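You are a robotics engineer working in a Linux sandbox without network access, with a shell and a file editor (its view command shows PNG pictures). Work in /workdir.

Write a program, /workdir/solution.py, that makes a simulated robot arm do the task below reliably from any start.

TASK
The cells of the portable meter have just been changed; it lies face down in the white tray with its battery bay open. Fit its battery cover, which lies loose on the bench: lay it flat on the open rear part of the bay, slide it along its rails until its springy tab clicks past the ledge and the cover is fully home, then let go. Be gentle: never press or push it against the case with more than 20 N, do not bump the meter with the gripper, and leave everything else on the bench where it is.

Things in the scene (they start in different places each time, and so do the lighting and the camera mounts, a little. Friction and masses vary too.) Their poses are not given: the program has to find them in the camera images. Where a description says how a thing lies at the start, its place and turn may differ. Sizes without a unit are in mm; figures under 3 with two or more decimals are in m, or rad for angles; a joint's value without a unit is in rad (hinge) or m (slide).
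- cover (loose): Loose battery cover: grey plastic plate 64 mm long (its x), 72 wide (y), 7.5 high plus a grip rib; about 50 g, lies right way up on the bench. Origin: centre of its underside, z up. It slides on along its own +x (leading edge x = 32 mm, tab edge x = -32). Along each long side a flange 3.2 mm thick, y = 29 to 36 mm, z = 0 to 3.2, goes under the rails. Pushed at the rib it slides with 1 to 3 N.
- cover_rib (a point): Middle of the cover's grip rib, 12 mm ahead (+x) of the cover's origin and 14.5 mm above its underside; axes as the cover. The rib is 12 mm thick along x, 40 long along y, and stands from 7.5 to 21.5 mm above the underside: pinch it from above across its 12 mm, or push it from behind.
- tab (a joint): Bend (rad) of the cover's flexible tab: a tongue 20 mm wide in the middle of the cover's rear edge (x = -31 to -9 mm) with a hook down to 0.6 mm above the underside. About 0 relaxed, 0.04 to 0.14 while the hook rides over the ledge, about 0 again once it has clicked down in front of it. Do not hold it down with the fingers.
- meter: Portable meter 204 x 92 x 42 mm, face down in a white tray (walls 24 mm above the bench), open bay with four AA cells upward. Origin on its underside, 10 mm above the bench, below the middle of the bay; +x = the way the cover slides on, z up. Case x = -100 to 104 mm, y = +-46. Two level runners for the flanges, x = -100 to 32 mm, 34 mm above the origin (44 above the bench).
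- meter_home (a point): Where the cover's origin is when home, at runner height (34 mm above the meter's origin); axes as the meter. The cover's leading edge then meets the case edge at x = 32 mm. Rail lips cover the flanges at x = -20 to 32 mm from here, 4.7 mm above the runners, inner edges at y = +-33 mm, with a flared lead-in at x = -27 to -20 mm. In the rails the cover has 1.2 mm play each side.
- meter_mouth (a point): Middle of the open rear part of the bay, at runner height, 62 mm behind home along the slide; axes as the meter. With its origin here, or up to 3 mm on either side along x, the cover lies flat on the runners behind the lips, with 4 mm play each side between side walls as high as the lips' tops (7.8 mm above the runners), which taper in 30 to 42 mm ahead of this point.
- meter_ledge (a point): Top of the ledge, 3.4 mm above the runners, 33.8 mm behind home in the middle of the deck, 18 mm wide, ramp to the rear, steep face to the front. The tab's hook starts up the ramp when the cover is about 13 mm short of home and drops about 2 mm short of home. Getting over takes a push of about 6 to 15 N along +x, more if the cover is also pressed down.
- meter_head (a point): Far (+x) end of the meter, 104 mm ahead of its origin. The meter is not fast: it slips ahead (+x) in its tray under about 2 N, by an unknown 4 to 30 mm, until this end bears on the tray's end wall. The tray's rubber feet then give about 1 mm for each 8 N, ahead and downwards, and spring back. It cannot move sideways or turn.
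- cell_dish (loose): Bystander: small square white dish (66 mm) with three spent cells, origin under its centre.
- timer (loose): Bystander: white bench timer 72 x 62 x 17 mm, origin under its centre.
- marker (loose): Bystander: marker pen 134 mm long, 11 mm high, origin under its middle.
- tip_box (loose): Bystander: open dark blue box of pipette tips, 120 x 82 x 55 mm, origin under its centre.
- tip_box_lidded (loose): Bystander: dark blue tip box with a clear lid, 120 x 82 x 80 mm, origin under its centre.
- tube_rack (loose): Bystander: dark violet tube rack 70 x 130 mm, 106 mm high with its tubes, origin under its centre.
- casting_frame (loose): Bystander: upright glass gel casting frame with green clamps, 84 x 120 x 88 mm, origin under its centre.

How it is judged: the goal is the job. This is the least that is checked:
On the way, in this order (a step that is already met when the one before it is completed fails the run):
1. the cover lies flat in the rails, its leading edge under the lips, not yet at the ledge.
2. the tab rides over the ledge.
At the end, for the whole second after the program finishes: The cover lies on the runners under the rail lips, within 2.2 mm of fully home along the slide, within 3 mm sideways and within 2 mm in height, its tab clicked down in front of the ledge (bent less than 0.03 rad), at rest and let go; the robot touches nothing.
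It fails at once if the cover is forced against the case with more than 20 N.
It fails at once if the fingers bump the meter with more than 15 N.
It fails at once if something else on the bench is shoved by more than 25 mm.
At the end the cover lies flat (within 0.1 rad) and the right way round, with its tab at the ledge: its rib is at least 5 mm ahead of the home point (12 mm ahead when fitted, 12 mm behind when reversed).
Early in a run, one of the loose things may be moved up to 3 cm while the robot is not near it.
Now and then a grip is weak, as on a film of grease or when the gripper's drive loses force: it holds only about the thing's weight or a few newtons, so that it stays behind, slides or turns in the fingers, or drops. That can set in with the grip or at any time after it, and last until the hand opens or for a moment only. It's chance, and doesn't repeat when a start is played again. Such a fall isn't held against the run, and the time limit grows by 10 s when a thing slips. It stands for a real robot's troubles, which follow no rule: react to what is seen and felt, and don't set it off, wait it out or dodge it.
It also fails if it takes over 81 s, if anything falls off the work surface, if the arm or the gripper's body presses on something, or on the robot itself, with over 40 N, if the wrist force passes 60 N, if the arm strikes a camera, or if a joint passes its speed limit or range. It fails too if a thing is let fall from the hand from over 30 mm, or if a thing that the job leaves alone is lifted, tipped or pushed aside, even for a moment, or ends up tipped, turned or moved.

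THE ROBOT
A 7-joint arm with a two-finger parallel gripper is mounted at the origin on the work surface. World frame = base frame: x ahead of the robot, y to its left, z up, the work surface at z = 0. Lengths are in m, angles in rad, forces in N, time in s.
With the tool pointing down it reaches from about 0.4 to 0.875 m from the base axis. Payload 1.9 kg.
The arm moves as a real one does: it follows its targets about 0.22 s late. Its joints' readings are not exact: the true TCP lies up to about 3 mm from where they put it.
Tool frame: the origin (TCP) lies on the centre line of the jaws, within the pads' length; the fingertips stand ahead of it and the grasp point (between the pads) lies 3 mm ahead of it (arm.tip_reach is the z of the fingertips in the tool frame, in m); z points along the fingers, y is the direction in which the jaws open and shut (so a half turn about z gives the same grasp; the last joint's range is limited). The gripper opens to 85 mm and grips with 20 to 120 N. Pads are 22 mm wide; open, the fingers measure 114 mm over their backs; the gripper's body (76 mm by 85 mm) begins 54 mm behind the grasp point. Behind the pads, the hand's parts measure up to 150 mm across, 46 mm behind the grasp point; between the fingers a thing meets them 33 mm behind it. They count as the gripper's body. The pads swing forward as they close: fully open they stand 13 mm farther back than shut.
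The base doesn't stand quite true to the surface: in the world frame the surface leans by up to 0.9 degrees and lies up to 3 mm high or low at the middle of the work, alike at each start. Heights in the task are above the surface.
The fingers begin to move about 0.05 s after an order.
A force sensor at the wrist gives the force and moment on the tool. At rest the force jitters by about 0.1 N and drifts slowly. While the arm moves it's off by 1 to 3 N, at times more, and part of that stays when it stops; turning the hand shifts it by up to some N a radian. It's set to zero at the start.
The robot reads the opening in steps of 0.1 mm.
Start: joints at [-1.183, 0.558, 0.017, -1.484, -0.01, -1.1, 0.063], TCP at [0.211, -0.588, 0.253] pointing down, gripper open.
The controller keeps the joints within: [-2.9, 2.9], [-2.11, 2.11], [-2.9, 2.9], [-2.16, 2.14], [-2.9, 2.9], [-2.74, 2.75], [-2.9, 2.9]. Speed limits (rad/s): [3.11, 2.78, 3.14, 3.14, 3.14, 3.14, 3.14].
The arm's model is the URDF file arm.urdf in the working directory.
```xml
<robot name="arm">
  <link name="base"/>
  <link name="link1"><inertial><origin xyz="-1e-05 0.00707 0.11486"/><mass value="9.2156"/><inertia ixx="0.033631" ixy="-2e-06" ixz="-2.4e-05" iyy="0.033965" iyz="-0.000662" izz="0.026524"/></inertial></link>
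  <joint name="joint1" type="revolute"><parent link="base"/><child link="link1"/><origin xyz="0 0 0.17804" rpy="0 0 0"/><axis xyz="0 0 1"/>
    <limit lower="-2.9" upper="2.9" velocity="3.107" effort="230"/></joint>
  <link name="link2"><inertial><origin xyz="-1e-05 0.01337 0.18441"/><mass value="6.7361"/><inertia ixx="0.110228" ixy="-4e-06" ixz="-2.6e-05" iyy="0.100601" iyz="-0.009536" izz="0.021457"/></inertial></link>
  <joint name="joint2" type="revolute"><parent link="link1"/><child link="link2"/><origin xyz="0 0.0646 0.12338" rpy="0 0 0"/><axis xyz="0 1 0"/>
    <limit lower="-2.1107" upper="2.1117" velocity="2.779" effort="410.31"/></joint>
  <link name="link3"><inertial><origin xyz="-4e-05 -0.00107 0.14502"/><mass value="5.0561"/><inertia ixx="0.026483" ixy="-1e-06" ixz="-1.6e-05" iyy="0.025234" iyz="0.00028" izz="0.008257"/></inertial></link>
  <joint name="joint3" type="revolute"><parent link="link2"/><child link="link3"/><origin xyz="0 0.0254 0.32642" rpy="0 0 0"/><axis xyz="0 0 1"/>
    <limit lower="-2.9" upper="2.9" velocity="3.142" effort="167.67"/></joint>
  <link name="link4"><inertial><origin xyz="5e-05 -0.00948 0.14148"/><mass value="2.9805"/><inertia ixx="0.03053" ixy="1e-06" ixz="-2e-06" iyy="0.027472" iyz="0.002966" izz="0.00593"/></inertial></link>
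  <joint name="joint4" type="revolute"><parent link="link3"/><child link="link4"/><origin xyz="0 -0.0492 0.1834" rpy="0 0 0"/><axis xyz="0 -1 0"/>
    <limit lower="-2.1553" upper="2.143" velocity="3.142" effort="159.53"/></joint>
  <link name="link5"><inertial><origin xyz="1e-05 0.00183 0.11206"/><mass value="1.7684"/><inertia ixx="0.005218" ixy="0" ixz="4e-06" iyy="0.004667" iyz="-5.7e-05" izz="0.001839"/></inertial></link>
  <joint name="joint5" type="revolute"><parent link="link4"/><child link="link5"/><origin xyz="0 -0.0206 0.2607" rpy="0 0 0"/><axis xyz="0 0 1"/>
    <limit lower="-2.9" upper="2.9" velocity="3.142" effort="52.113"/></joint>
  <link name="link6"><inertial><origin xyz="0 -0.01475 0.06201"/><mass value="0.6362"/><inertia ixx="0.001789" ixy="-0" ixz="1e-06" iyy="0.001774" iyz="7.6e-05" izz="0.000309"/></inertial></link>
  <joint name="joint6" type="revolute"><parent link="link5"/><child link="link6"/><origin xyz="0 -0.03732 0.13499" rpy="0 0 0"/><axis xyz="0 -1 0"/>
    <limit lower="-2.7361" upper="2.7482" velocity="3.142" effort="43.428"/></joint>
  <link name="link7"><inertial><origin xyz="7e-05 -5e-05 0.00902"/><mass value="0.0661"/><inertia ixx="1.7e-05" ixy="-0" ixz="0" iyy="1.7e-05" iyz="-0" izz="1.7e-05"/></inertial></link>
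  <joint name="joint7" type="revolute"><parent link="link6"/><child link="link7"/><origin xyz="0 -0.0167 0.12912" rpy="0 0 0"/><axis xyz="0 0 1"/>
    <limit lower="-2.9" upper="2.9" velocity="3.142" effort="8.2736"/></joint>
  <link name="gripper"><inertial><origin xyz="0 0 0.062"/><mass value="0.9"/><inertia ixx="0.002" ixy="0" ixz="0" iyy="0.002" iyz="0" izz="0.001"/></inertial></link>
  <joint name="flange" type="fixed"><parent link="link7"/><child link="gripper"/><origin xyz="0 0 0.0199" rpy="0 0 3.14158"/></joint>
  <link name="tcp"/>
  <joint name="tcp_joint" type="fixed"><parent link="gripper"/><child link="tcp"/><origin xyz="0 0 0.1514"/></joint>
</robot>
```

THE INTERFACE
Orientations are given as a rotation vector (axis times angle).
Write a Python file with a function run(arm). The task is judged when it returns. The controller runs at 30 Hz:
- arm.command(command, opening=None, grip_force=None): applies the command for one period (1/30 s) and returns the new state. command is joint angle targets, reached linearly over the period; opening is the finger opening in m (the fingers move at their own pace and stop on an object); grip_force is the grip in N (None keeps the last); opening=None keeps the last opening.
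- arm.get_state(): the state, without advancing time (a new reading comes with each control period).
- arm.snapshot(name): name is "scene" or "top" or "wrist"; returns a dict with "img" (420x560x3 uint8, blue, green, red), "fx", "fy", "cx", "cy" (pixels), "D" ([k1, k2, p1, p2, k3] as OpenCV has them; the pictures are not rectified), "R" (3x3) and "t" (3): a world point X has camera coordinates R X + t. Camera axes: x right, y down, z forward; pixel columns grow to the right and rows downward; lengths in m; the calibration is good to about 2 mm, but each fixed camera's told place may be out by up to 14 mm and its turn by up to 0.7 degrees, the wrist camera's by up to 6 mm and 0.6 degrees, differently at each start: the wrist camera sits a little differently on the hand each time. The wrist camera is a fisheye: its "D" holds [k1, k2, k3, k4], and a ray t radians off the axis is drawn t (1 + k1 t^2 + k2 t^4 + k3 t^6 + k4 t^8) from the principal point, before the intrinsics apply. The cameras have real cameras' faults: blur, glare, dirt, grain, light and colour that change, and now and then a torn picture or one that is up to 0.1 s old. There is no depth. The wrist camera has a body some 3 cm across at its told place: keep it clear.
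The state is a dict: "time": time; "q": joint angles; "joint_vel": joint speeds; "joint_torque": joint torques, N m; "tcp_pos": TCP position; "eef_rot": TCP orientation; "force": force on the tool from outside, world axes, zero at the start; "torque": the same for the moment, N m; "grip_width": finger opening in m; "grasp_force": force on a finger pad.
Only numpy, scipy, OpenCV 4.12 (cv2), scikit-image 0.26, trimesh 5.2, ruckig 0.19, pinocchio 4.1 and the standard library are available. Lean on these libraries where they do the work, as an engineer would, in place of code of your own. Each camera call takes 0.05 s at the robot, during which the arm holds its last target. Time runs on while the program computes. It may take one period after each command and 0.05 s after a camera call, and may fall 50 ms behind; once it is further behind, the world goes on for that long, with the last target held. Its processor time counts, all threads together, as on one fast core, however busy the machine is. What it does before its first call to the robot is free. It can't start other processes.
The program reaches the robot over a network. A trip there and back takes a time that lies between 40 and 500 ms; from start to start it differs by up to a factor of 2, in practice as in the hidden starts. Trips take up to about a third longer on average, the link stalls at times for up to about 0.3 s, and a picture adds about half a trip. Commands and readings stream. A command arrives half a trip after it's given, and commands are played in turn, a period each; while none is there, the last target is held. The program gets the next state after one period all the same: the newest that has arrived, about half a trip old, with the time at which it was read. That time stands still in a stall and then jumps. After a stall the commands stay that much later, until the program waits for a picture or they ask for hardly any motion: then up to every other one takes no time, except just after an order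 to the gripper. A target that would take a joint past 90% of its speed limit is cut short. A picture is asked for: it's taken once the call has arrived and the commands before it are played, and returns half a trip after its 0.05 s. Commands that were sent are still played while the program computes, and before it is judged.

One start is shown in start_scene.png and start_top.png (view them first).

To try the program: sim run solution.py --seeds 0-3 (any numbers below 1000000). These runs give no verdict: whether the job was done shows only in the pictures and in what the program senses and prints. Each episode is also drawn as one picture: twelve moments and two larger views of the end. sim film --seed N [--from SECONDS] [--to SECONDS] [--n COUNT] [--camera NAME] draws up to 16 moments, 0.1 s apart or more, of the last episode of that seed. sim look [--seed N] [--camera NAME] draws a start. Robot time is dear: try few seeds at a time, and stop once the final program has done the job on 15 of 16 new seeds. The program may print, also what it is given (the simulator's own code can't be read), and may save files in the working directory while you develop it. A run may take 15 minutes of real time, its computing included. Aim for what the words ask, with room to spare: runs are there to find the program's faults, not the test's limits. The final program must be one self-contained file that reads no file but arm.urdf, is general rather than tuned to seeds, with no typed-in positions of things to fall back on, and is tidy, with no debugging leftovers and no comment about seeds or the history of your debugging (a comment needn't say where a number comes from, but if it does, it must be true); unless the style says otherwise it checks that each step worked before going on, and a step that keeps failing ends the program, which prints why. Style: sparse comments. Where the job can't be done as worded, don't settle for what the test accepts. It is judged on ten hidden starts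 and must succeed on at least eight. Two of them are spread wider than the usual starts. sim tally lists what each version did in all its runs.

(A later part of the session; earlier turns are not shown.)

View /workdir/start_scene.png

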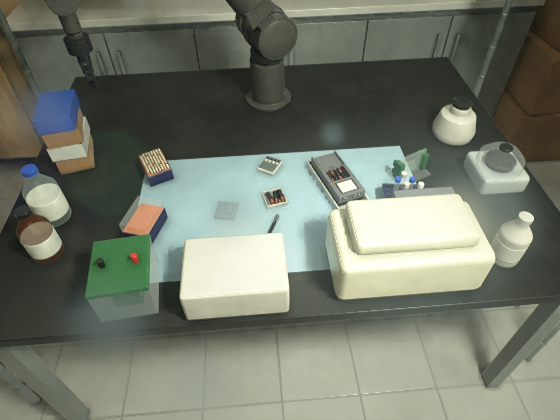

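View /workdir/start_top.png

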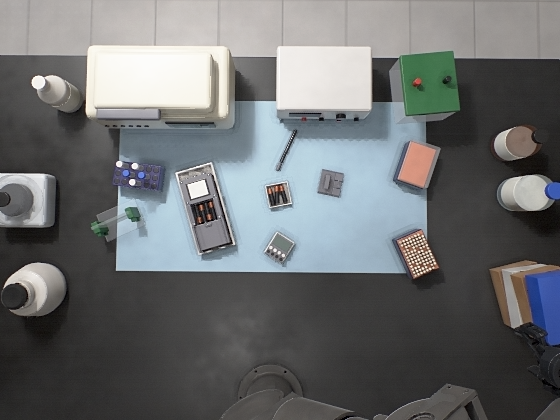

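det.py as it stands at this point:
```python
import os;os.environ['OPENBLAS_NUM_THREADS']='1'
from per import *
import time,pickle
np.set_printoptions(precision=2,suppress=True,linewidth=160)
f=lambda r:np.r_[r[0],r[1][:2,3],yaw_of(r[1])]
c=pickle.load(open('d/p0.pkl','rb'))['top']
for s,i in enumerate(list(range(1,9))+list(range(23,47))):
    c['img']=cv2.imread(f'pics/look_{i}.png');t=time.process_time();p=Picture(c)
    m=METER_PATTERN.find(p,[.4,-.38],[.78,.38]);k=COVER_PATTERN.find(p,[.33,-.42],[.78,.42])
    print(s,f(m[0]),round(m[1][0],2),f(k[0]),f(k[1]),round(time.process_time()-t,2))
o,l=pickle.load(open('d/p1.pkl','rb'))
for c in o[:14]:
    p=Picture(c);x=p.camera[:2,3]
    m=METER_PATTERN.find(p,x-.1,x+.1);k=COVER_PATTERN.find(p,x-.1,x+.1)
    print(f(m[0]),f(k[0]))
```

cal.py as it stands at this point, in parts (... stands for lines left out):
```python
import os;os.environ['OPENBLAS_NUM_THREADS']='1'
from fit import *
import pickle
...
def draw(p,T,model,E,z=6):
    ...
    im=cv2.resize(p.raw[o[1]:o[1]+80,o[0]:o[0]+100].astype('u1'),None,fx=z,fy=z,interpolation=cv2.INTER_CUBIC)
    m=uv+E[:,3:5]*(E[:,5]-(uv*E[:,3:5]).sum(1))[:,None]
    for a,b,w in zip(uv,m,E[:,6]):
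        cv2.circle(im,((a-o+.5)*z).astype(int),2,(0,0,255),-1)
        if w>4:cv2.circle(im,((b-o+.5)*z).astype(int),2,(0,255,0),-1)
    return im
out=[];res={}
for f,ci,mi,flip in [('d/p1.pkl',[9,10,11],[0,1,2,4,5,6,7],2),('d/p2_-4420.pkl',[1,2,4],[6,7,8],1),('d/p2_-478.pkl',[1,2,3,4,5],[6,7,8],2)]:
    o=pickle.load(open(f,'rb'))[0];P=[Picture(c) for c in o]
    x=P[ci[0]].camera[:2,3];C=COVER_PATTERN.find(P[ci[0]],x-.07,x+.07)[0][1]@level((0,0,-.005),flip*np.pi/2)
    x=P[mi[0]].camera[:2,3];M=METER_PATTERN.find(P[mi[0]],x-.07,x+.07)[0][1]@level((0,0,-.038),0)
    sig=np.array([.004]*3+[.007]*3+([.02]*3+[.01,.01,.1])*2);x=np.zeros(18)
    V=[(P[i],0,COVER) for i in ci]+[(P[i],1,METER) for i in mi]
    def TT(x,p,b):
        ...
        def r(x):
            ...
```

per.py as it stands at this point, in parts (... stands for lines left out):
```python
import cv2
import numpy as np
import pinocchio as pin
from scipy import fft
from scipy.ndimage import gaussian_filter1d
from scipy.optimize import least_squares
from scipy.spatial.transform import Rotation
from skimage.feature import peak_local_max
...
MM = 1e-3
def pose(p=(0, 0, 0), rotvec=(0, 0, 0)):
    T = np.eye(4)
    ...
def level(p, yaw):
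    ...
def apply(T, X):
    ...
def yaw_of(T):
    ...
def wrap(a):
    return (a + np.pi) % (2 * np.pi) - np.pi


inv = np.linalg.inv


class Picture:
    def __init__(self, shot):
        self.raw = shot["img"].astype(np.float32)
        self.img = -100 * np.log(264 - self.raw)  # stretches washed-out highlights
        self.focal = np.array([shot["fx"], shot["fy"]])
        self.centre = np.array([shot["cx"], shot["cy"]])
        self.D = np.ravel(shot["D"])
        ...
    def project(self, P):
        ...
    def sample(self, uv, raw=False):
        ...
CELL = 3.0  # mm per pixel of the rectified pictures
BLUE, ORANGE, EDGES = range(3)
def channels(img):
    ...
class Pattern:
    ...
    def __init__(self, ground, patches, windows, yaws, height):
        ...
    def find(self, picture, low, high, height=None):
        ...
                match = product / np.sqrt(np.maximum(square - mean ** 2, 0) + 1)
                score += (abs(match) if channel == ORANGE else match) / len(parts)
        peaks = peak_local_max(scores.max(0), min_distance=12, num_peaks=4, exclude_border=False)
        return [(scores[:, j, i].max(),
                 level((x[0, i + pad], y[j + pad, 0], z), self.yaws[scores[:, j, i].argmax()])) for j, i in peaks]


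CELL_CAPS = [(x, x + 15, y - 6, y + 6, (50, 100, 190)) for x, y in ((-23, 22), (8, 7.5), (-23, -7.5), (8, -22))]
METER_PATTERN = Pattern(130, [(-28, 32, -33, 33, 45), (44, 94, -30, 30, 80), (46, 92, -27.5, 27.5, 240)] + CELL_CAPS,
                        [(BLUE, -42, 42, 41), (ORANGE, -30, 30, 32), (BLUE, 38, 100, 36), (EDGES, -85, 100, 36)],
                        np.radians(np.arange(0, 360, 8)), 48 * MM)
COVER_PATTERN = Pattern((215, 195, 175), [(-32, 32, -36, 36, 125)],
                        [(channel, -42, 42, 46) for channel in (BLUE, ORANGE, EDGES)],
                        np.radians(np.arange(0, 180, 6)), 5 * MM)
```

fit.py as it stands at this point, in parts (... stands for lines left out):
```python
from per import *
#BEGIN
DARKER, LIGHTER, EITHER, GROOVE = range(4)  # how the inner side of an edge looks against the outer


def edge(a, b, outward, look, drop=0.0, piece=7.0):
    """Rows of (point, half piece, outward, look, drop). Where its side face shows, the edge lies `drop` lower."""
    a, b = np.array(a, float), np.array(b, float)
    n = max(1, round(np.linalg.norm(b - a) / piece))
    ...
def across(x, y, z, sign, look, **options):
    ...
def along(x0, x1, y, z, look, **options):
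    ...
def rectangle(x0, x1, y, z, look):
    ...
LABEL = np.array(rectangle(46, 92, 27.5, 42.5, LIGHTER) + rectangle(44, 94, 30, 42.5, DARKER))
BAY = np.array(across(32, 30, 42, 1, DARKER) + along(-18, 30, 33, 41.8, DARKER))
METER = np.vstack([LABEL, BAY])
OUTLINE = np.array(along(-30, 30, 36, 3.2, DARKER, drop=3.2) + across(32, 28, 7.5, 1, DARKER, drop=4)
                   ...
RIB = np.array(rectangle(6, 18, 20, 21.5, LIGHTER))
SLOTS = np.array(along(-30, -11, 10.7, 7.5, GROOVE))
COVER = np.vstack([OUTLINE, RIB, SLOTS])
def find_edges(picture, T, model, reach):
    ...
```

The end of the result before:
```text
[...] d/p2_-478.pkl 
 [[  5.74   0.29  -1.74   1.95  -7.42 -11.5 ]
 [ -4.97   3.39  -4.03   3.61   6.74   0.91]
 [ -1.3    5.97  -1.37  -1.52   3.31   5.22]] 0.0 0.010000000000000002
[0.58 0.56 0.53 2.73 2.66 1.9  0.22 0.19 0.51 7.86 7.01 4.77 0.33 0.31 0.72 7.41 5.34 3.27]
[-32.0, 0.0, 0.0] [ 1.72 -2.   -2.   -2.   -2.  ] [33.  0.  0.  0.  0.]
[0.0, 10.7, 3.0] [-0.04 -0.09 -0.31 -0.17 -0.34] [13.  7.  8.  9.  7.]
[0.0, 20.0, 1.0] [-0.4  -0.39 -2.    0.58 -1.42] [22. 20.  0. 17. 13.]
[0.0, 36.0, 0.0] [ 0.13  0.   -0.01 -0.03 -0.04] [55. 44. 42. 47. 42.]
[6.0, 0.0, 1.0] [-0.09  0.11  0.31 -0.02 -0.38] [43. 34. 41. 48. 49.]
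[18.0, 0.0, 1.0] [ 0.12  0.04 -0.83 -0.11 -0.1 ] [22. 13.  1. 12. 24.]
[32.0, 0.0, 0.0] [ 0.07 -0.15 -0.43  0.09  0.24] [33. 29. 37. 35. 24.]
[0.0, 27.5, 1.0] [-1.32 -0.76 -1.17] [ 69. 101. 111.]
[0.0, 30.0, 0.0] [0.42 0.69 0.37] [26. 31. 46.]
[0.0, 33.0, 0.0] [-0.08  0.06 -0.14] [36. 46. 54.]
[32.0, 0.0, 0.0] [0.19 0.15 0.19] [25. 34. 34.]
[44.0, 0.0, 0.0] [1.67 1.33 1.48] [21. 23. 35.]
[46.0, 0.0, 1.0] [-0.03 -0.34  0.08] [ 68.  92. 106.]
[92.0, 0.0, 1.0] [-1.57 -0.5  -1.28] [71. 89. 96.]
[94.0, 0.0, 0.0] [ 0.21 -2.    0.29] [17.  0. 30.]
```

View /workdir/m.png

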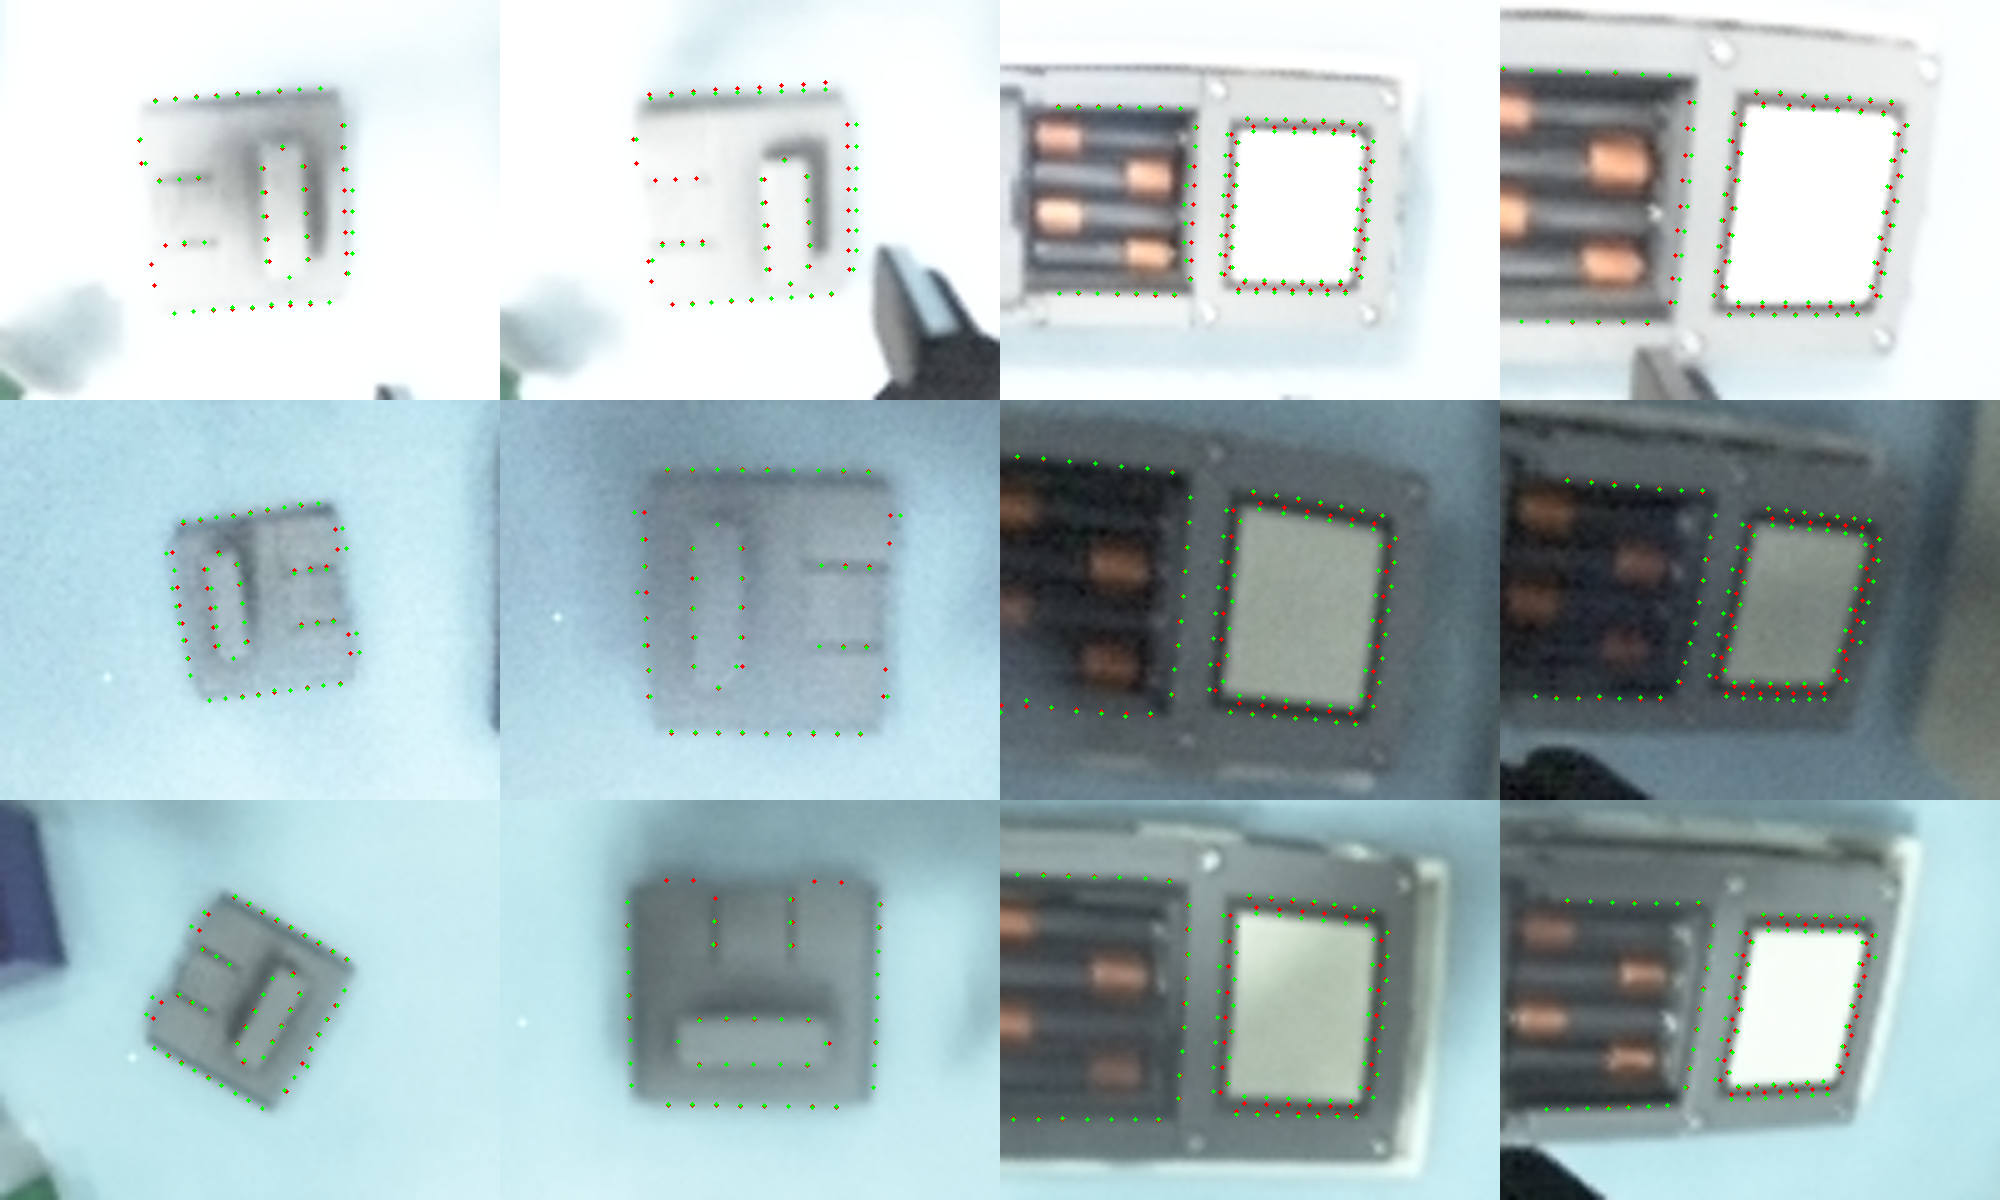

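```bash
cd /workdir; cat > cal2.py <<'E'
import os;os.environ['OPENBLAS_NUM_THREADS']='1'
from fit import *
import pickle
np.set_printoptions(precision=2,suppress=True,linewidth=180)
rv=[-0.2171,-0.2194,1.561];H=pose([.06875,.01326,-.12034],rv)
g0=np.array([68,22,26,26,30.5,43,-35,7.5,10.7,32,7.5,32.]);gs=np.array([2,2,2,2,2,2,2,2,1,1,2,.01])
def models(g):
    me=np.array(rectangle(g[0]-g[1],g[0]+g[1],g[2],g[5],LIGHTER)+rectangle(g[0]-g[3],g[0]+g[3],g[4],g[5],DARKER)+across(g[11],30,42,1,DARKER)+along(-18,30,33,41.8,DARKER))
    co=np.array(along(-30,30,36,3.2,DARKER,drop=3.2)+across(g[9],28,g[10],1,DARKER,drop=4)+[r for s in (1,-1) for r in edge((g[6],13*s,g[7]),(g[6],28*s,g[7]),(-1,0,0),DARKER,4)]+rectangle(6,18,20,21.5,LIGHTER)+along(-30,-11,g[8],7.5,GROOVE))
    return co,me
m0=models(g0);B=[np.array([(models(g0+1e-3*e)[b][:,:3]-m0[b][:,:3])*1e3 for e in np.eye(len(g0))]) for b in (0,1)]
V=[];OB=[]
for n,(f,ci,mi,flip) in enumerate([('d/p1.pkl',[9,10,11],[0,1,2,4,5,6,7],2),('d/p2_-4420.pkl',[1,2,3,4,5],[6,7,8],1),('d/p2_-478.pkl',[1,2,3,4,5],[6,7,8],2)]):
    o=pickle.load(open(f,'rb'))[0];P=[Picture(c) for c in o]
    x=P[ci[0]].camera[:2,3];C=COVER_PATTERN.find(P[ci[0]],x-.07,x+.07)[0][1]@level((0,0,-.005),flip*np.pi/2)
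    x=P[mi[0]].camera[:2,3];M=METER_PATTERN.find(P[mi[0]],x-.07,x+.07)[0][1]@level((0,0,-.038),0)
    OB.append((C,M));V+=[(P[i],0,n) for i in ci]+[(P[i],1,n) for i in mi]
sig=np.array([.004]*3+[.007]*3+([.02]*3+[.01,.01,.1])*2);x=np.zeros(54+len(g0))
def TT(x,p,b,n):
    d=(x[n*18:n*18+18]*sig).reshape(3,6);return inv(p.camera@inv(H)@pose(H[:3,3]+d[0,:3])@pose(rotvec=rv)@pose(rotvec=d[0,3:]))@OB[n][b]@pose(d[1+b,:3],d[1+b,3:])
def dm(x,b):return np.tensordot(x[54:]*gs,B[b],1)
def mm(x,b):
    m=m0[b].copy();m[:,:3]+=dm(x,b);return m
for reach in (7,5,3,2,2):
    E=[find_edges(p,TT(x,p,b,n),mm(x,b),reach) for p,b,n in V];x0=x.copy()
    def r(x):
        R=np.concatenate([((p.project(apply(TT(x,p,b,n),e[:,:3]+(dm(x,b)-dm(x0,b))*(reach<4)))*e[:,3:5]).sum(1)-e[:,5])*np.minimum(e[:,6]/15,1) for (p,b,n),e in zip(V,E)])/(reach*.2)
        return np.r_[np.sign(R)*np.sqrt(np.log1p(R*R)),x]
    sol=least_squares(r,x,max_nfev=12);x=sol.x
print(g0+x[54:]*gs);print(np.sqrt(np.diag(inv(sol.jac.T@sol.jac)))[54:]*gs)
for n in range(3):print((x[n*18:n*18+18]*sig).reshape(3,6)*1e3)
I=[]
for n,(f,k,k2) in enumerate([('d/p1.pkl',8,12),('d/p2_-4420.pkl',2,7),('d/p2_-478.pkl',2,7)]):
  o=pickle.load(open(f,'rb'))[0];row=[];d=(x[n*18:n*18+6]*sig[:6])
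  for c in o[k],o[k2]:
    p=Picture(c);s=c['s'];T=inv(pose(H[:3,3]+d[:3])@pose(rotvec=rv)@pose(rotvec=d[3:]));w=s['grip_width']*500
    im=cv2.resize(((c['img'][215:285,195:345]/255)**.7*255).astype('u1'),None,fx=6,fy=6,interpolation=cv2.INTER_CUBIC)
    z=9 if w>40 else 21
    for g in(1,-1):
        X=np.array([[-11,w,z-37],[-11,w,z],[11,w,z],[11,w,z-37],[11,w+7,z-37],[11,w+7,z],[11,w,z]])*[1,g,1]*MM
        uv=(p.project(apply(T,X))-[195,215]+.5)*6-.5;cv2.polylines(im,[uv.astype('i4')],False,(0,0,255))
    row.append(im)
  I.append(np.hstack(row))
cv2.imwrite('m.png',np.vstack(I))
E
python cal2.py
```

View /workdir/m.png

```text
[ 66.87  21.7   25.95  25.58  30.12  43.71 -36.08   6.5   10.53  32.56   5.65  32.  ]
[0.13 0.07 0.06 0.08 0.06 0.33 0.2  0.88 0.15 0.23 0.69 0.01]
[[  4.16  -1.86   0.1    1.84   7.39   1.96]
 [ -2.57   2.42  -5.8   11.59  -8.23  71.73]
 [  1.92   4.42   1.16  -3.27 -22.62  -9.67]]
[[  0.83  -0.98   5.22   3.74   2.14   0.36]
 [  1.59   4.14   1.88  -9.69   9.29 -13.86]
 [  0.64  -2.08  -6.15  -0.51   2.34  68.67]]
[[  5.34   0.78  -1.82   3.61  -8.8  -11.57]
 [ -5.     3.61  -3.85   4.95   8.94   2.5 ]
 [ -0.45   5.68  -1.58  -5.58 -12.65   4.84]]
```

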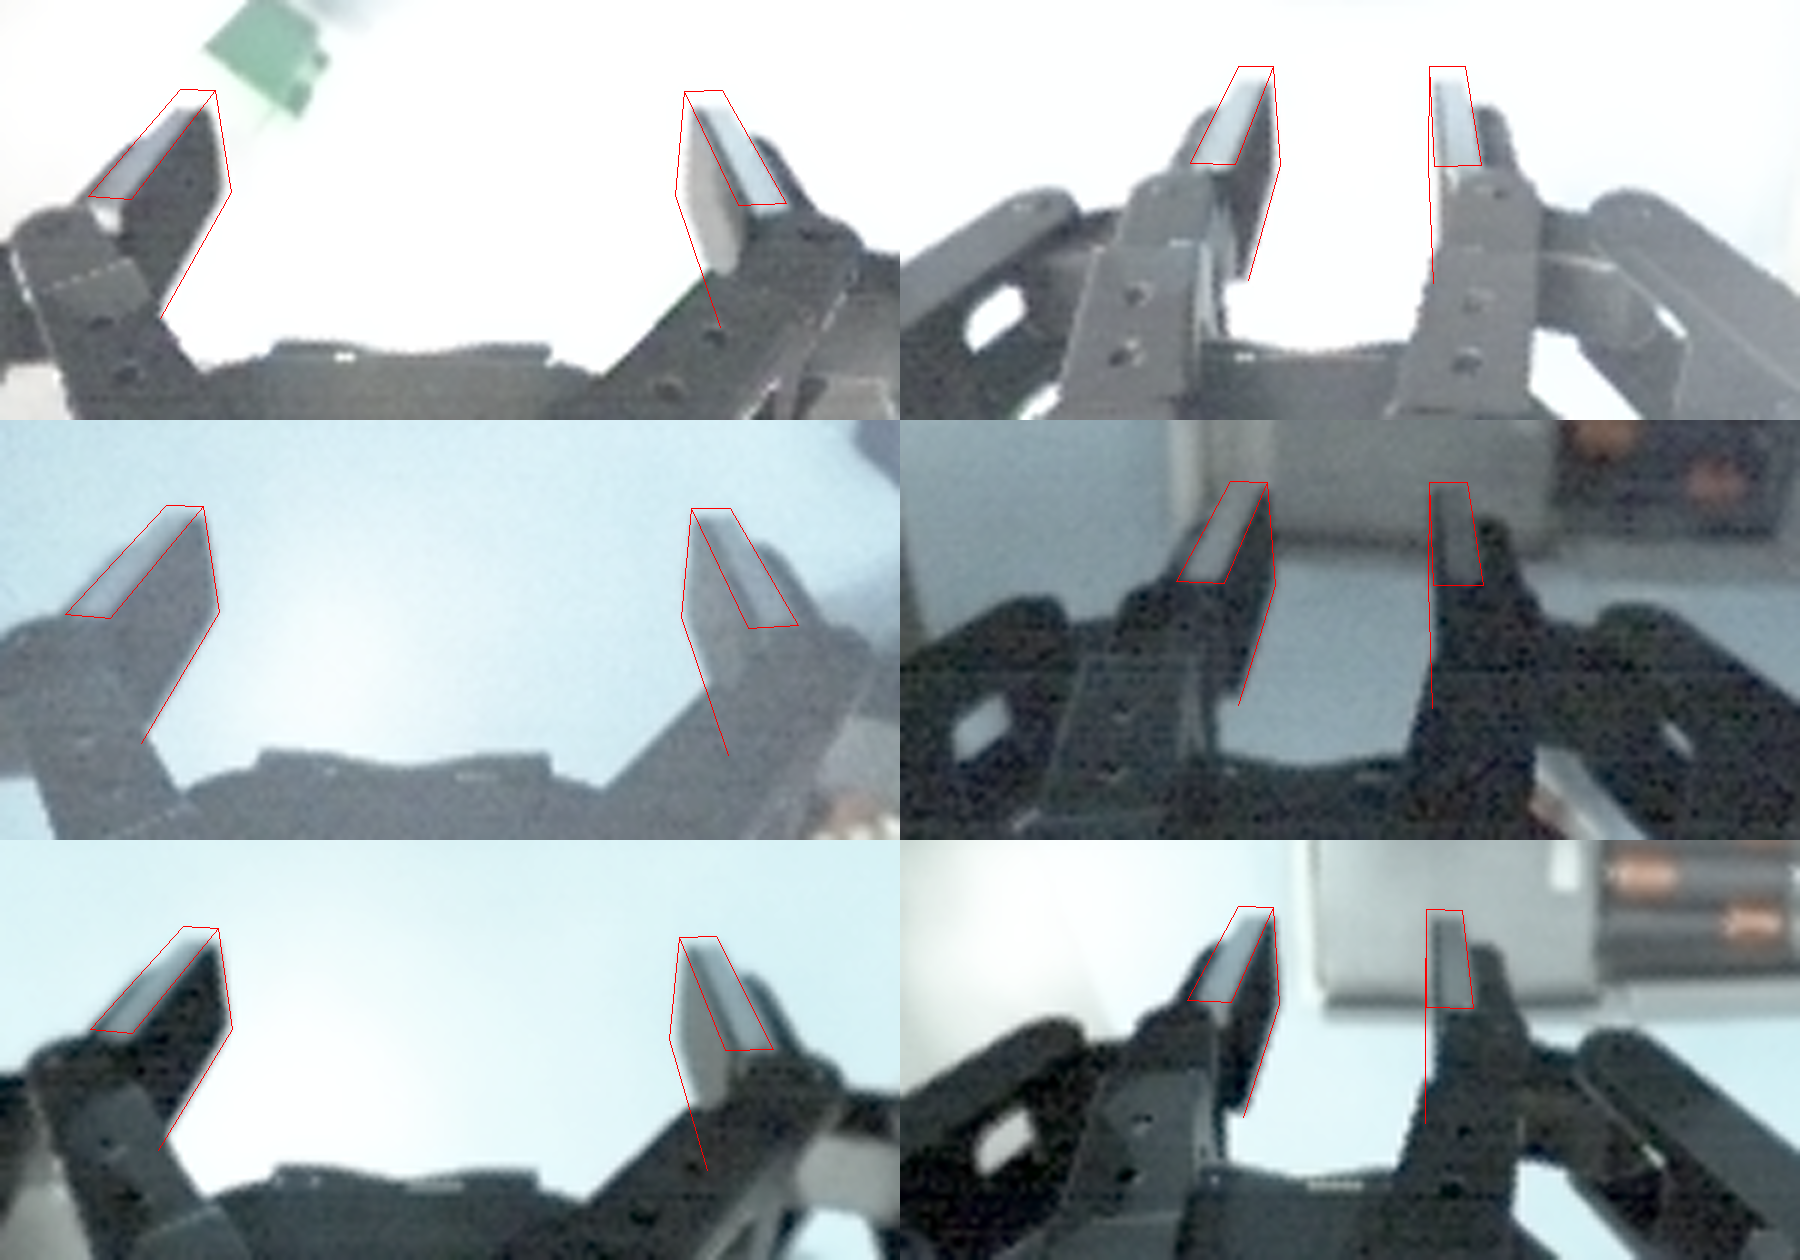

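```bash
cd /workdir; python - <<'E'
per=open('per.py').read()
body=per[per.index("class Picture"):per.index("CELL_CAPS")]
fit=open('fit.py').read();fit=fit[fit.index("DARKER, LIGHTER"):fit.index("LABEL =")]
open('solution.py','w').write('''"""Fits the meter's battery cover: pick it by the rib, lay it in the mouth, push it home with one pad."""
import cv2
import numpy as np
import pinocchio as pin
from scipy import fft
from scipy.ndimage import gaussian_filter1d
from scipy.optimize import least_squares
from skimage.feature import peak_local_max

cv2.setNumThreads(1)
inv, norm = np.linalg.inv, np.linalg.norm
MM = 1e-3
DT = 1 / 30


class Failed(Exception):
    pass


def pose(p=(0, 0, 0), rotvec=(0, 0, 0)):
    T = np.eye(4)
    T[:3, :3] = pin.exp3(np.array(rotvec, float))
    T[:3, 3] = p
    return T


def level(p, yaw):
    return pose(p, (0, 0, yaw))


def shift(x=0.0, y=0.0, z=0.0):
    return pose(np.array([x, y, z]) * MM)


def apply(T, X):
    return np.asarray(X) @ T[:3, :3].T + T[:3, 3]


def yaw_of(T):
    return np.arctan2(T[1, 0], T[0, 0])


def wrap(a):
    return (a + np.pi) % (2 * np.pi) - np.pi


# ---------------------------------------------------------------- vision

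'''+body+'''CELL_CAPS = [(x, x + 15, y - 6, y + 6, (50, 100, 190)) for x, y in ((-23, 22), (8, 7.5), (-23, -7.5), (8, -22))]
METER_PATTERN = Pattern(130, [(-28, 32, -33, 33, 45), (41, 93, -30, 30, 80), (45, 89, -26, 26, 240)] + CELL_CAPS,
                        [(BLUE, -42, 42, 41), (ORANGE, -30, 30, 32), (BLUE, 36, 99, 36), (EDGES, -42, 99, 36)],
                        np.radians(np.arange(0, 360, 8)), 50 * MM)
COVER_PATTERN = Pattern((215, 195, 175), [(-35, 35, -35, 35, 125)],
                        [(channel, -45, 45, 45) for channel in (BLUE, ORANGE, EDGES)],
                        np.radians(np.arange(0, 90, 6)), 5 * MM)

'''+fit+'''METER = np.array(rectangle(45.2, 88.6, 26, 43.7, LIGHTER) + rectangle(41.3, 92.5, 30.1, 43.7, DARKER)
                 + across(32, 30, 42, 1, DARKER) + along(-18, 30, 33, 41.8, DARKER))
OUTLINE = (along(-33, 30, 36, 3.2, DARKER, drop=3.2) + across(32.3, 28, 6.5, 1, DARKER, drop=3)
           + edge((-36, 13, 6.5), (-36, 28, 6.5), (-1, 0, 0), DARKER, drop=3)
           + edge((-36, -13, 6.5), (-36, -28, 6.5), (-1, 0, 0), DARKER, drop=3))
MARKINGS = rectangle(6, 18, 20, 21.5, LIGHTER) + along(-30, -11, 10.5, 7.5, GROOVE, piece=5)
COVER = np.array(OUTLINE + MARKINGS)


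def find_edges(picture, T, model, reach):
    """Searches `reach` pixels across each edge piece of a model at T (camera frame).

    Returns the pieces' points, their normals in the picture, where they were found along these, and the contrast."""
    point, half, outward, look, drop = model[:, :3].copy(), model[:, 3:6], model[:, 6:9], model[:, 9], model[:, 10]
    point[:, 2] -= drop * (((inv(T)[:3, 3] - point) * outward).sum(1) > 0)
    uv, tip, out = (picture.project(apply(T, point + d)) for d in (0, half, outward * MM))
    normal = (tip - uv)[:, ::-1] * [1, -1]
    normal *= (np.sign(((out - uv) * normal).sum(1)) / norm(normal, axis=1))[:, None]
    s = np.arange(-2 * reach - 4, 2 * reach + 5) / 2
    lines = [picture.sample((uv + k * (tip - uv))[:, None] + s[:, None] * normal[:, None], raw=True)
             for k in np.linspace(-0.9, 0.9, 7)]
    profile = gaussian_filter1d(np.mean(lines, 0) @ [0.5, 0.4, 0.1], 1.0, axis=1)
    step = profile[:, 5:-1] - profile[:, 1:-5]
    groove = 2 * (np.minimum(profile[:, 6:], profile[:, :-6]) - profile[:, 3:-3])
    response = np.choose(look.astype(int)[:, None], [step, -step, abs(step), groove])
    before, here, after = response[:, :-2], response[:, 1:-1], response[:, 2:]
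    peaks = np.maximum(here, 0) * (here > before) * (here >= after)
    s = s[4:-4]
    best = (peaks * np.exp(-(s / reach) ** 2)).argmax(1)
    i = np.arange(len(model)), best
    subpixel = 0.25 * (after[i] - before[i]) / np.maximum(2 * here[i] - before[i] - after[i], 1e-6)
    return point, normal, (uv * normal).sum(1) + s[best] + np.clip(subpixel, -0.25, 0.25), peaks[i]


def hidden(eye, points, box):
    """Which points a box (low corner, high corner) hides from the eye."""
    t = (np.array(box)[:, None] * MM - eye) / (points - eye + 1e-12)
    enter, leave = t.min(0).max(1), t.max(0).min(1)
    return (enter < leave) & (enter < 1) & (leave > 0)


def fingertip(opening):
    """How far the fingertips stand ahead of the TCP."""
    return (22 - 13 * (opening / 0.085) ** 2.5) * MM


def hand_boxes(opening):
    inner, tip = opening / 2 / MM, fingertip(opening) / MM
    half = [((-14, inner - 2, -60), (14, inner + 15, tip + 1)), ((-22, min(inner, 12) - 3, -90), (22, 78, tip - 34))]
    return half + [((a[0], -b[1], a[2]), (b[0], -a[1], b[2])) for a, b in half]


class Fit:
    """Fits an edge model to wrist pictures, and the camera's mount too if `mount_spread` is given.

    Spreads are the priors' standard deviations (mm along, rad about the thing's axes). A held thing's pose is in the
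    tool frame. `support` is the share of edge pieces that were found where the result puts them."""

    def __init__(self, model, pictures, guess, spread, mount, mount_spread=(0,) * 6, held=False, reaches=(6, 4, 2, 2)):
        scale = np.r_[spread, mount_spread] * np.tile([MM] * 3 + [1] * 3, 2)
        free = scale > 0
        tools = [np.eye(4) if held else inv(p.tool) for p in pictures]

        def unpack(x):
            d = np.zeros(12)
            d[free] = x * scale[free]
            return guess @ pose(d[:3], d[3:6]), mount @ pose(d[6:9], d[9:])

        def misses(x):
            thing, camera = unpack(x)
            view = inv(camera)
            return np.concatenate([(p.project(apply(view @ tool @ thing, point)) * normal).sum(1) - place
                                   for p, tool, (point, normal, place, _) in zip(pictures, tools, edges)])

        def residuals(x):
            r = misses(x) * weight
            return np.r_[np.sign(r) * np.sqrt(np.log1p(r * r)), x]

        x = np.zeros(free.sum())
        for reach in reaches:
            thing, camera = unpack(x)
            edges = [find_edges(p, inv(camera) @ tool @ thing, model, reach) for p, tool in zip(pictures, tools)]
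            seen = np.concatenate([~np.any([hidden(camera[:3, 3], apply(tool @ thing, model[:, :3]), box)
                                            for box in p.boxes], 0) for p, tool in zip(pictures, tools)])
            strength = np.minimum(np.concatenate([e[3] for e in edges]) / 12, 1) * seen
            weight = strength / (0.25 * reach)
            x = least_squares(residuals, x, method="lm", ftol=1e-3, max_nfev=8 * (len(x) + 1)).x
        self.pose, self.mount = unpack(x)
        agreement = (strength * np.exp(-(misses(x) / 0.9) ** 2)).reshape(len(pictures), -1)
        self.agreement, self.seen = agreement, seen.reshape(agreement.shape)
        self.support = (agreement.sum(1) / np.maximum(self.seen.sum(1), 10))


''')
E
cat > t1.py <<'E'
import os;os.environ['OPENBLAS_NUM_THREADS']='1'
from solution import *
import pickle,time
np.set_printoptions(precision=2,suppress=True,linewidth=180)
H=pose([.06875,.01326,-.12034],[-0.2171,-0.2194,1.561])
for f,ci,mi in [('d/p1.pkl',[8,9,10,11],[0,1,2,3]),('d/p2_-4420.pkl',[1,2,3],[6,7,8]),('d/p2_-478.pkl',[1,2,3],[6,7,8])]:
    o=pickle.load(open(f,'rb'))[0]
    for i in ci+mi:
        p=Picture(o[i]);p.tool=p.camera@inv(H);p.boxes=hand_boxes(o[i]['s']['grip_width']);x=p.camera[:2,3];t=time.process_time()
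        if i in ci:
            s,C=COVER_PATTERN.find(p,x-.09,x+.09)[0]
            F=[Fit(COVER,[p],C@level((0,0,-.005),k*np.pi/2)@shift(2),(4,4,5,.01,.01,.06),H,reaches=(4,2,2)) for k in range(4)]
            print(round(s,2),np.array([f.support[0] for f in F]),np.array([f.agreement[0,len(OUTLINE):].mean() for f in F]),max(F,key=lambda f:f.support[0]).pose[:3,3]*1e3,time.process_time()-t)
        else:
            s,M=METER_PATTERN.find(p,x-.1,x+.1)[0];f=Fit(METER,[p],M@shift(z=-40),(5,5,6,.01,.01,.07),H)
            print('M',round(s,2),f.support,f.pose[:3,3]*1e3,yaw_of(f.pose)*57.3,time.process_time()-t)
E
python t1.py
```

```text
0.39 [0.34 0.32 0.31 0.62] [0.08 0.2  0.08 0.71] [584.52 275.76  -6.17] 0.2594158249999998
0.54 [0.38 0.4  0.37 0.7 ] [0.1  0.11 0.12 0.85] [584.79 275.27  -6.58] 0.2434766370000001
0.48 [0.43 0.38 0.37 0.55] [0.14 0.08 0.08 0.43] [584.52 275.15  -2.09] 0.13230937899999962
0.62 [0.42 0.45 0.41 0.79] [0.21 0.23 0.19 0.84] [589.28 270.47  -6.97] 0.15346624199999992
M 0.83 [0.88] [ 599.02 -206.13   13.12] -16.542153047433292 0.1964302349999998
M 0.78 [0.96] [ 600.13 -206.56   11.47] -16.396675572033754 0.21757618200000017
M 0.79 [0.87] [ 599.84 -206.15   11.91] -16.58176765936356 0.31940894799999997
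M 0.63 [0.96] [ 599.56 -206.33   12.48] -15.754030504350613 0.23546814699999974
0.85 [0.49 0.86 0.53 0.59] [0.13 0.82 0.21 0.16] [ 612.54 -235.51    6.5 ] 0.12821541800000036
0.64 [0.42 0.85 0.45 0.55] [0.08 0.82 0.11 0.1 ] [ 613.16 -236.15    7.05] 0.145993088
0.57 [0.37 0.75 0.42 0.58] [0.1  0.31 0.19 0.03] [ 612.02 -235.49    4.17] 0.1245291169999998
M 0.77 [0.91] [597.88 201.7    8.92] -4.033667493662315 0.18939533200000014
M 0.72 [0.78] [597.02 201.76  10.08] -3.9138805001828616 0.24901570399999962
M 0.79 [0.93] [595.83 202.73   8.75] -4.214032806703659 0.27329969700000056
0.93 [0.54 0.43 0.95 0.37] [0.02 0.11 0.97 0.06] [590.73 230.25  -4.58] 0.19039219400000018
0.8 [0.53 0.44 0.91 0.43] [0.08 0.06 0.87 0.03] [595.   227.28  -5.26] 0.2338500400000001
0.72 [0.56 0.39 0.8  0.53] [0.11 0.01 0.43 0.1 ] [595.   228.14  -5.24] 0.24654221200000048
M 0.83 [0.92] [ 548.78 -192.25    7.36] -16.252506486252674 0.33277329600000005
M 0.67 [0.83] [ 545.93 -190.83   11.85] -16.151036418038064 0.3130217660000003
M 0.87 [0.96] [ 543.04 -185.85    6.33] -16.09168236044729 0.3286336890000001
```

```bash
cd /workdir; cp solution.py part1.py; cat > part2.py <<'E'
# ---------------------------------------------------------------- motion

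DOWN = np.diag([1.0, -1.0, -1.0, 1.0])


def hand_pose(v):
    """Tool pose of a hand vector: place, unwrapped yaw, and lean about the world's x and y."""
    return pose(v[:3], (v[4], v[5], 0)) @ level((0, 0, 0), v[3]) @ DOWN


class Robot:
    def __init__(self, arm):
        self.model = pin.buildModelFromUrdf("arm.urdf")
        self.data = self.model.createData()
        self.frame = self.model.getFrameId("tcp")
        self.arm = arm
        self.state = arm.get_state()
        self.q = np.array(self.state["q"])
        self.hand = np.r_[self.state["tcp_pos"], yaw_of(self.tool), 0, 0]
        self.opening, self.grip = 0.085, 40.0
        self.told_mount = None

    @property
    def tool(self):
        return pose(self.state["tcp_pos"], self.state["eef_rot"])

    @property
    def width(self):
        return self.state["grip_width"]

    def solve(self, T):
        """Inverse kinematics; the elbow swings out only to keep the last joint within its range."""
        q = self.q.copy()
        for _ in range(20):
            J = pin.computeFrameJacobian(self.model, self.data, q, self.frame, pin.LOCAL_WORLD_ALIGNED)
            now = pin.updateFramePlacement(self.model, self.data, self.frame)
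            excess = max(abs(q[6]) - 2.2, 0)
            error = np.r_[T[:3, 3] - now.translation, pin.log3(T[:3, :3] @ now.rotation.T),
                          -q[2] - 2.5 * np.sign(q[6]) * excess ** 2]
            if abs(error).max() < 1e-6:
                return q
            q += np.linalg.solve(np.vstack([J, [0, 0, 1, 0, 0, 0, 5 * excess]]), error)
        raise Failed("a pose is out of the arm's reach")

    def step(self, hand=None):
        if hand is not None:
            self.q, self.hand = self.solve(hand_pose(hand)), np.array(hand)
        self.state = self.arm.command(self.q, opening=self.opening, grip_force=self.grip)

    def wait(self, seconds):
        for _ in range(round(seconds / DT)):
            self.step()

    def vector(self, T):
        """Hand vector of a tool pose, wound so that the last joint stays in range."""
        radial = np.arctan2(T[1, 3], T[0, 3])
        axis = np.cross([0, 0, 1], -T[:3, 2])
        lean = axis * np.arcsin(norm(axis)) / (norm(axis) + 1e-12)
        turn = wrap(yaw_of(pose(rotvec=-lean) @ T) - radial)
        nearest = self.hand[3] + wrap(turn + radial - self.hand[3]) - radial
        return np.r_[T[:3, 3], radial + (nearest if abs(nearest) < 3.35 else turn), lean[:2]]

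    def move(self, T, speed=0.25, via=None, least=0.5, abort=None):
        """Smooth move, bent towards `via` if given. Returns False if `abort` ended it."""
        start, end = self.hand, self.vector(T)
        middle = (start + end) / 2
        if via is not None:
            middle[:3] = via
        length = norm(middle[:3] - start[:3]) + norm(end[:3] - middle[:3])
        count = int(max(least, length / speed, 2.2 * np.sqrt(length), abs(end[3] - start[3]) / 1.25) / DT)
        for u in np.arange(1, count + 1) / count:
            u = u ** 3 * (10 - 15 * u + 6 * u * u)
            self.step((1 - u) ** 2 * start + 2 * u * (1 - u) * middle + u * u * end)
            if abort and abort():
                return False
        return True

    def nudge(self, offset, **options):
        return self.move(pose(offset) @ hand_pose(self.hand), **options)

    def settle(self, tolerance=0.6 * MM, limit=2.5):
        """Waits until the hand is reported at rest at its target; returns the force on it."""
        forces = []
        for _ in range(int(limit / DT)):
            self.step()
            there = norm(self.state["tcp_pos"] - self.hand[:3]) < tolerance
            forces = forces + [self.state["force"]] if there else []
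            if len(forces) >= 4:
                break
        return np.mean(forces or [self.state["force"]], 0)

    def set_opening(self, opening, limit=2.0):
        """Moves the fingers and waits until they have arrived or are stopped by something."""
        self.opening, start, widths = opening, self.width, []
        for _ in range(int(limit / DT)):
            self.step()
            if not widths or self.state["time"] > widths[-1][0]:
                widths.append((self.state["time"], self.width))
            stopped = len(widths) > 4 and abs(widths[-5][1] - self.width) < 0.25 * MM
            if abs(self.width - opening) < 0.6 * MM or (stopped and abs(self.width - start) > 2 * MM):
                return

    def look(self, pause=0.5):
        self.wait(pause)
        picture = Picture(self.arm.snapshot("wrist"))
        self.step()
        if self.told_mount is None:
            self.told_mount = inv(self.tool) @ picture.camera
        picture.tool = picture.camera @ inv(self.told_mount)
        picture.boxes = hand_boxes(self.width)
        return picture

    def touch_down(self, distance, speed, force):
        """Lowers the hand until something bears `force`; returns the TCP's height at that moment, or None."""
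        rest = self.settle()[2]
        bottom = self.hand[2] - distance
        for _ in range(int((distance / speed + 1.0) / DT)):
            hand, seen = self.hand.copy(), self.state["time"]
            hand[2] = max(hand[2] - speed * DT, bottom)
            self.step(hand)
            while self.state["time"] == seen:
                self.step()
            if self.state["force"][2] - rest > force:
                hand[2] = self.state["tcp_pos"][2]
                self.step(hand)
                return hand[2]
        return None


# ---------------------------------------------------------------- task

RIB_X, PLATE_TOP, RUNNERS, MOUTH_X = 12.0, 7.5, 34.0, -63.0
CLEARANCE = 3.5  # mm between fingertips and plate
GRASP_OPENING, PUSH_OPENING = 0.028, 0.018
SAFE_HEIGHT, CARRY_HEIGHT = 0.15, 0.105  # of the TCP
WORK_AREA = (0.33, -0.44), (0.78, 0.44)


class Job:
    def __init__(self, arm):
        self.arm, self.robot = arm, Robot(arm)

    def say(self, text):
        print(f"{self.robot.state['time']:5.1f} s  {text}")

    def survey(self):
        picture = Picture(self.arm.snapshot("top"))
        score, meter = METER_PATTERN.find(picture, *WORK_AREA)[0]
        self.meter = meter @ shift(z=-40)
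        covers = [T for _, T in COVER_PATTERN.find(picture, *WORK_AREA) if norm(T[:2, 3] - meter[:2, 3]) > 0.08]
        self.robot.look(0)
        self.mount = self.robot.told_mount
        return covers

    def identify(self, picture, place):
        fits = []
        for score, T in COVER_PATTERN.find(picture, place - 0.07, place + 0.07)[:2]:
            fits += [Fit(COVER, [picture], T @ level((0, 0, -5 * MM), k * np.pi / 2) @ shift(2),
                         (4, 4, 5, 0.01, 0.01, 0.06), self.mount, reaches=(4, 2, 2)) for k in range(4)]
        return max(fits, key=lambda f: f.support[0])

    def pick(self, place, via):
        r = self.robot
        r.opening = 0.05
        radial = np.arctan2(place[1], place[0])
        r.move(level((*place, SAFE_HEIGHT), radial) @ DOWN @ pose(-self.mount[:3, 3] * [1, 1, 0]), 0.4, via)
        first = r.look()
        fit = self.identify(first, place)
        cover = fit.pose
        self.say(f"cover {cover[:3, 3] / MM} {fit.support}")
        self.side = 1 if np.cos(yaw_of(cover) + np.pi / 2) < 0 else -1
        pinch = shift(RIB_X) @ level((0, 0, 0), self.side * np.pi / 2) @ DOWN

        def over(height):
            return level(cover[:3, 3] + [0, 0, height], yaw_of(cover)) @ pinch
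        r.move(over(0.13))
        r.move(over(0.065))
        second = r.look()
        fit = Fit(COVER, [first, second], cover, (8, 8, 6, 0.01, 0.01, 0.05), self.mount, (3, 3, 0, 0.005, 0.005, 0.005),
                  reaches=(9, 6, 4, 2, 2))
        self.say(f"cover {fit.pose[:3, 3] / MM} {fit.support} mount {(inv(self.mount) @ fit.mount)[:3, 3] / MM}")
        cover, self.mount = fit.pose, fit.mount
        r.opening = GRASP_OPENING
        r.move(over((PLATE_TOP + 8) * MM + fingertip(GRASP_OPENING)))
        plate = r.touch_down(0.017, 0.004, 2.5)
        self.say(f"touch {(plate - cover[2, 3] - fingertip(GRASP_OPENING)) / MM - PLATE_TOP}")
        r.nudge((0, 0, CLEARANCE * MM), least=0.3)
        r.wait(0.2)
        r.set_opening(0)
        self.say(f"width {r.width}")
        held = inv(r.tool) @ cover
        print(held[:3, 3] / MM)
        held = inv(level((0, 0, -held[2, 3] * -1), 0) @ pinch) @ np.eye(4)
        self.held = held
        r.nudge((0, 0, CARRY_HEIGHT - r.hand[2]))
        p = r.look(0.3)
        fit = Fit(COVER, [p], held, (1, 4, 1.5, 0.02, 0.01, 0.01), self.mount, held=True)
        self.say(f"held {fit.pose[:3, 3] / MM} {fit.support}")
        self.held = fit.pose
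        self.pinch = pinch

    def lay(self):
        r = self.robot

        def cover_at(x, y, z):
            flat = level(self.meter[:3, 3], yaw_of(self.meter)) @ shift(x, y, RUNNERS + z)
            T = flat @ inv(self.held)
            return level(T[:3, 3], yaw_of(T)) @ DOWN
        r.move(cover_at(-25, -35 * self.side, 40))
        first = r.look()
        first.boxes = first.boxes + [((-40, -52, 15), (40, 52, 36))]
        place = self.meter[:2, 3]
        score, T = METER_PATTERN.find(first, place - 0.05, place + 0.05)[0]
        fit = Fit(METER, [first], T @ shift(z=-40), (5, 5, 6, 0.01, 0.01, 0.07), self.mount)
        self.meter = fit.pose
        self.say(f"meter {score} {fit.pose[:3, 3] / MM} {yaw_of(fit.pose)} {fit.support}")
        r.move(cover_at(MOUTH_X, 0, 18))
        second = r.look()
        second.boxes = second.boxes + [((-40, -52, 15), (40, 52, 36))]
        fit = Fit(METER, [first, second], self.meter, (5, 5, 6, 0.01, 0.01, 0.07), self.mount, reaches=(4, 2, 2))
        self.meter = fit.pose
        self.say(f"meter {fit.pose[:3, 3] / MM} {yaw_of(fit.pose)} {fit.support}")
        fit = Fit(COVER, [second], self.held, (1, 4, 1.5, 0.02, 0.01, 0.01), self.mount, held=True)
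        self.say(f"held {fit.pose[:3, 3] / MM} {fit.support}")
        r.move(cover_at(MOUTH_X, 0, 5))
        z = r.touch_down(0.011, 0.003, 2.5)
        self.say(f"touch {(z - cover_at(0, 0, 0)[2, 3]) / MM}")
        r.set_opening(PUSH_OPENING)
        self.inspect(MOUTH_X)

    def inspect(self, x):
        p = self.robot.look(0.2)
        m = Fit(METER, [p], self.meter, (10, 1, 1, 0.003, 0.003, 0.005), self.mount)
        c = Fit(COVER, [p], self.robot.tool @ self.held, (3, 3, 2, 0.01, 0.01, 0.03), self.mount)
        self.say(f"rel {(inv(m.pose) @ c.pose)[:3, 3] / MM} {m.support} {c.support}")

    def push(self):
        r = self.robot
        ahead = level((0, 0, 0), yaw_of(self.meter))[:3, 0]
        rest = r.settle()
        start = r.hand.copy()
        s = 0
        for _ in range(30 * 30):
            f = -(r.state["force"] - rest) @ ahead
            m = (r.state["tcp_pos"] - start[:3]) @ ahead
            if f > 14.5:
                break
            s = max(s, min(s + (0.015 if s < 0.045 else 0.005) * DT, m + (0.01 if s < 0.045 else 0.003 if f < 5 else 0.0012)))
            r.step(start + np.r_[ahead * s, 0, 0, 0])
        self.say(f"pushed {m} {f}")
        r.nudge(-ahead * 0.004, least=0.3)
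        self.inspect(0)
        r.nudge((0, 0, 0.04))
        r.opening = 0.085
        r.look()


def run(arm):
    job = Job(arm)
    covers = job.survey()
    start = job.robot.hand[:3]
    via = (start[:2] + covers[0][:2, 3]) / 2
    job.pick(covers[0][:2, 3], (*via * 0.38 / norm(via), start[2]))
    job.lay()
    job.push()
E
cat > rec.py <<'E'

import pickle as _pk, traceback as _tb
np.set_printoptions(precision=2, suppress=True, linewidth=160)
_run = run
class _Rec:
    def __init__(s, arm): s.a = arm; s.log = []; s.pics = []; s.tip_reach = arm.tip_reach
    def get_state(s): return s.a.get_state()
    def command(s, q, **k):
        st = s.a.command(q, **k); s.log.append((np.array(q), k, st)); return st
    def snapshot(s, n):
        c = s.a.snapshot(n); s.pics.append(dict(c, n=n, i=len(s.log))); return c
def run(arm):
    r = _Rec(arm)
    try: _run(r)
    except Exception: print(_tb.format_exc()[-700:])
    finally:
        name = f"d/r{abs(int(r.pics[0]['t'][0] * 1e5))}.pkl"
        _pk.dump((r.pics, r.log), open(name, "wb")); print(name)
E
cat > mk.sh <<'E'
cat part1.py part2.py > solution.py; cat solution.py rec.py > dev.py
E
sh mk.sh; sim run dev.py --seeds 1
```

```text
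seed 1: ran (57.01 s, 0.45 s of it while the program computed)
  peaks (forces smoothed over 0.04 s; joint_speed as a share of its limit): {'wrist_N': 26.16, 'joint_speed': 0.7}
  printed:
      3.8 s  cover [611.51 122.95  -1.15] [0.83]
      6.5 s  cover [616.52 118.76  -2.38] [0.83 0.84] mount [ 4.55 -3.46  0.  ]
     10.2 s  touch 1.087079197682499
     11.2 s  width 0.010767
    [-0.49 11.7  30.39]
     12.5 s  held [-0.56 11.88 30.97] [0.66]
     15.9 s  meter 0.7496146261692047 [ 603.42 -182.45    8.86] 0.16015837641255837 [0.93]
     17.3 s  meter [ 603.19 -182.59    9.6 ] 0.15804845054372685 [0.92 0.87]
     17.3 s  held [-0.81 11.88 30.96] [0.04]
     20.0 s  touch 1.4288651804742896
     20.9 s  rel [-61.33  -2.84  35.11] [0.75] [0.56]
     53.4 s  pushed 0.09113159678843141 10.068277175750389
     54.2 s  rel [21.29  4.69 35.76] [0.41] [0.7]
    d/r693.pkl
seed 1 drawn, picture: /workdir/pics/film_6_1.png
1 run
```

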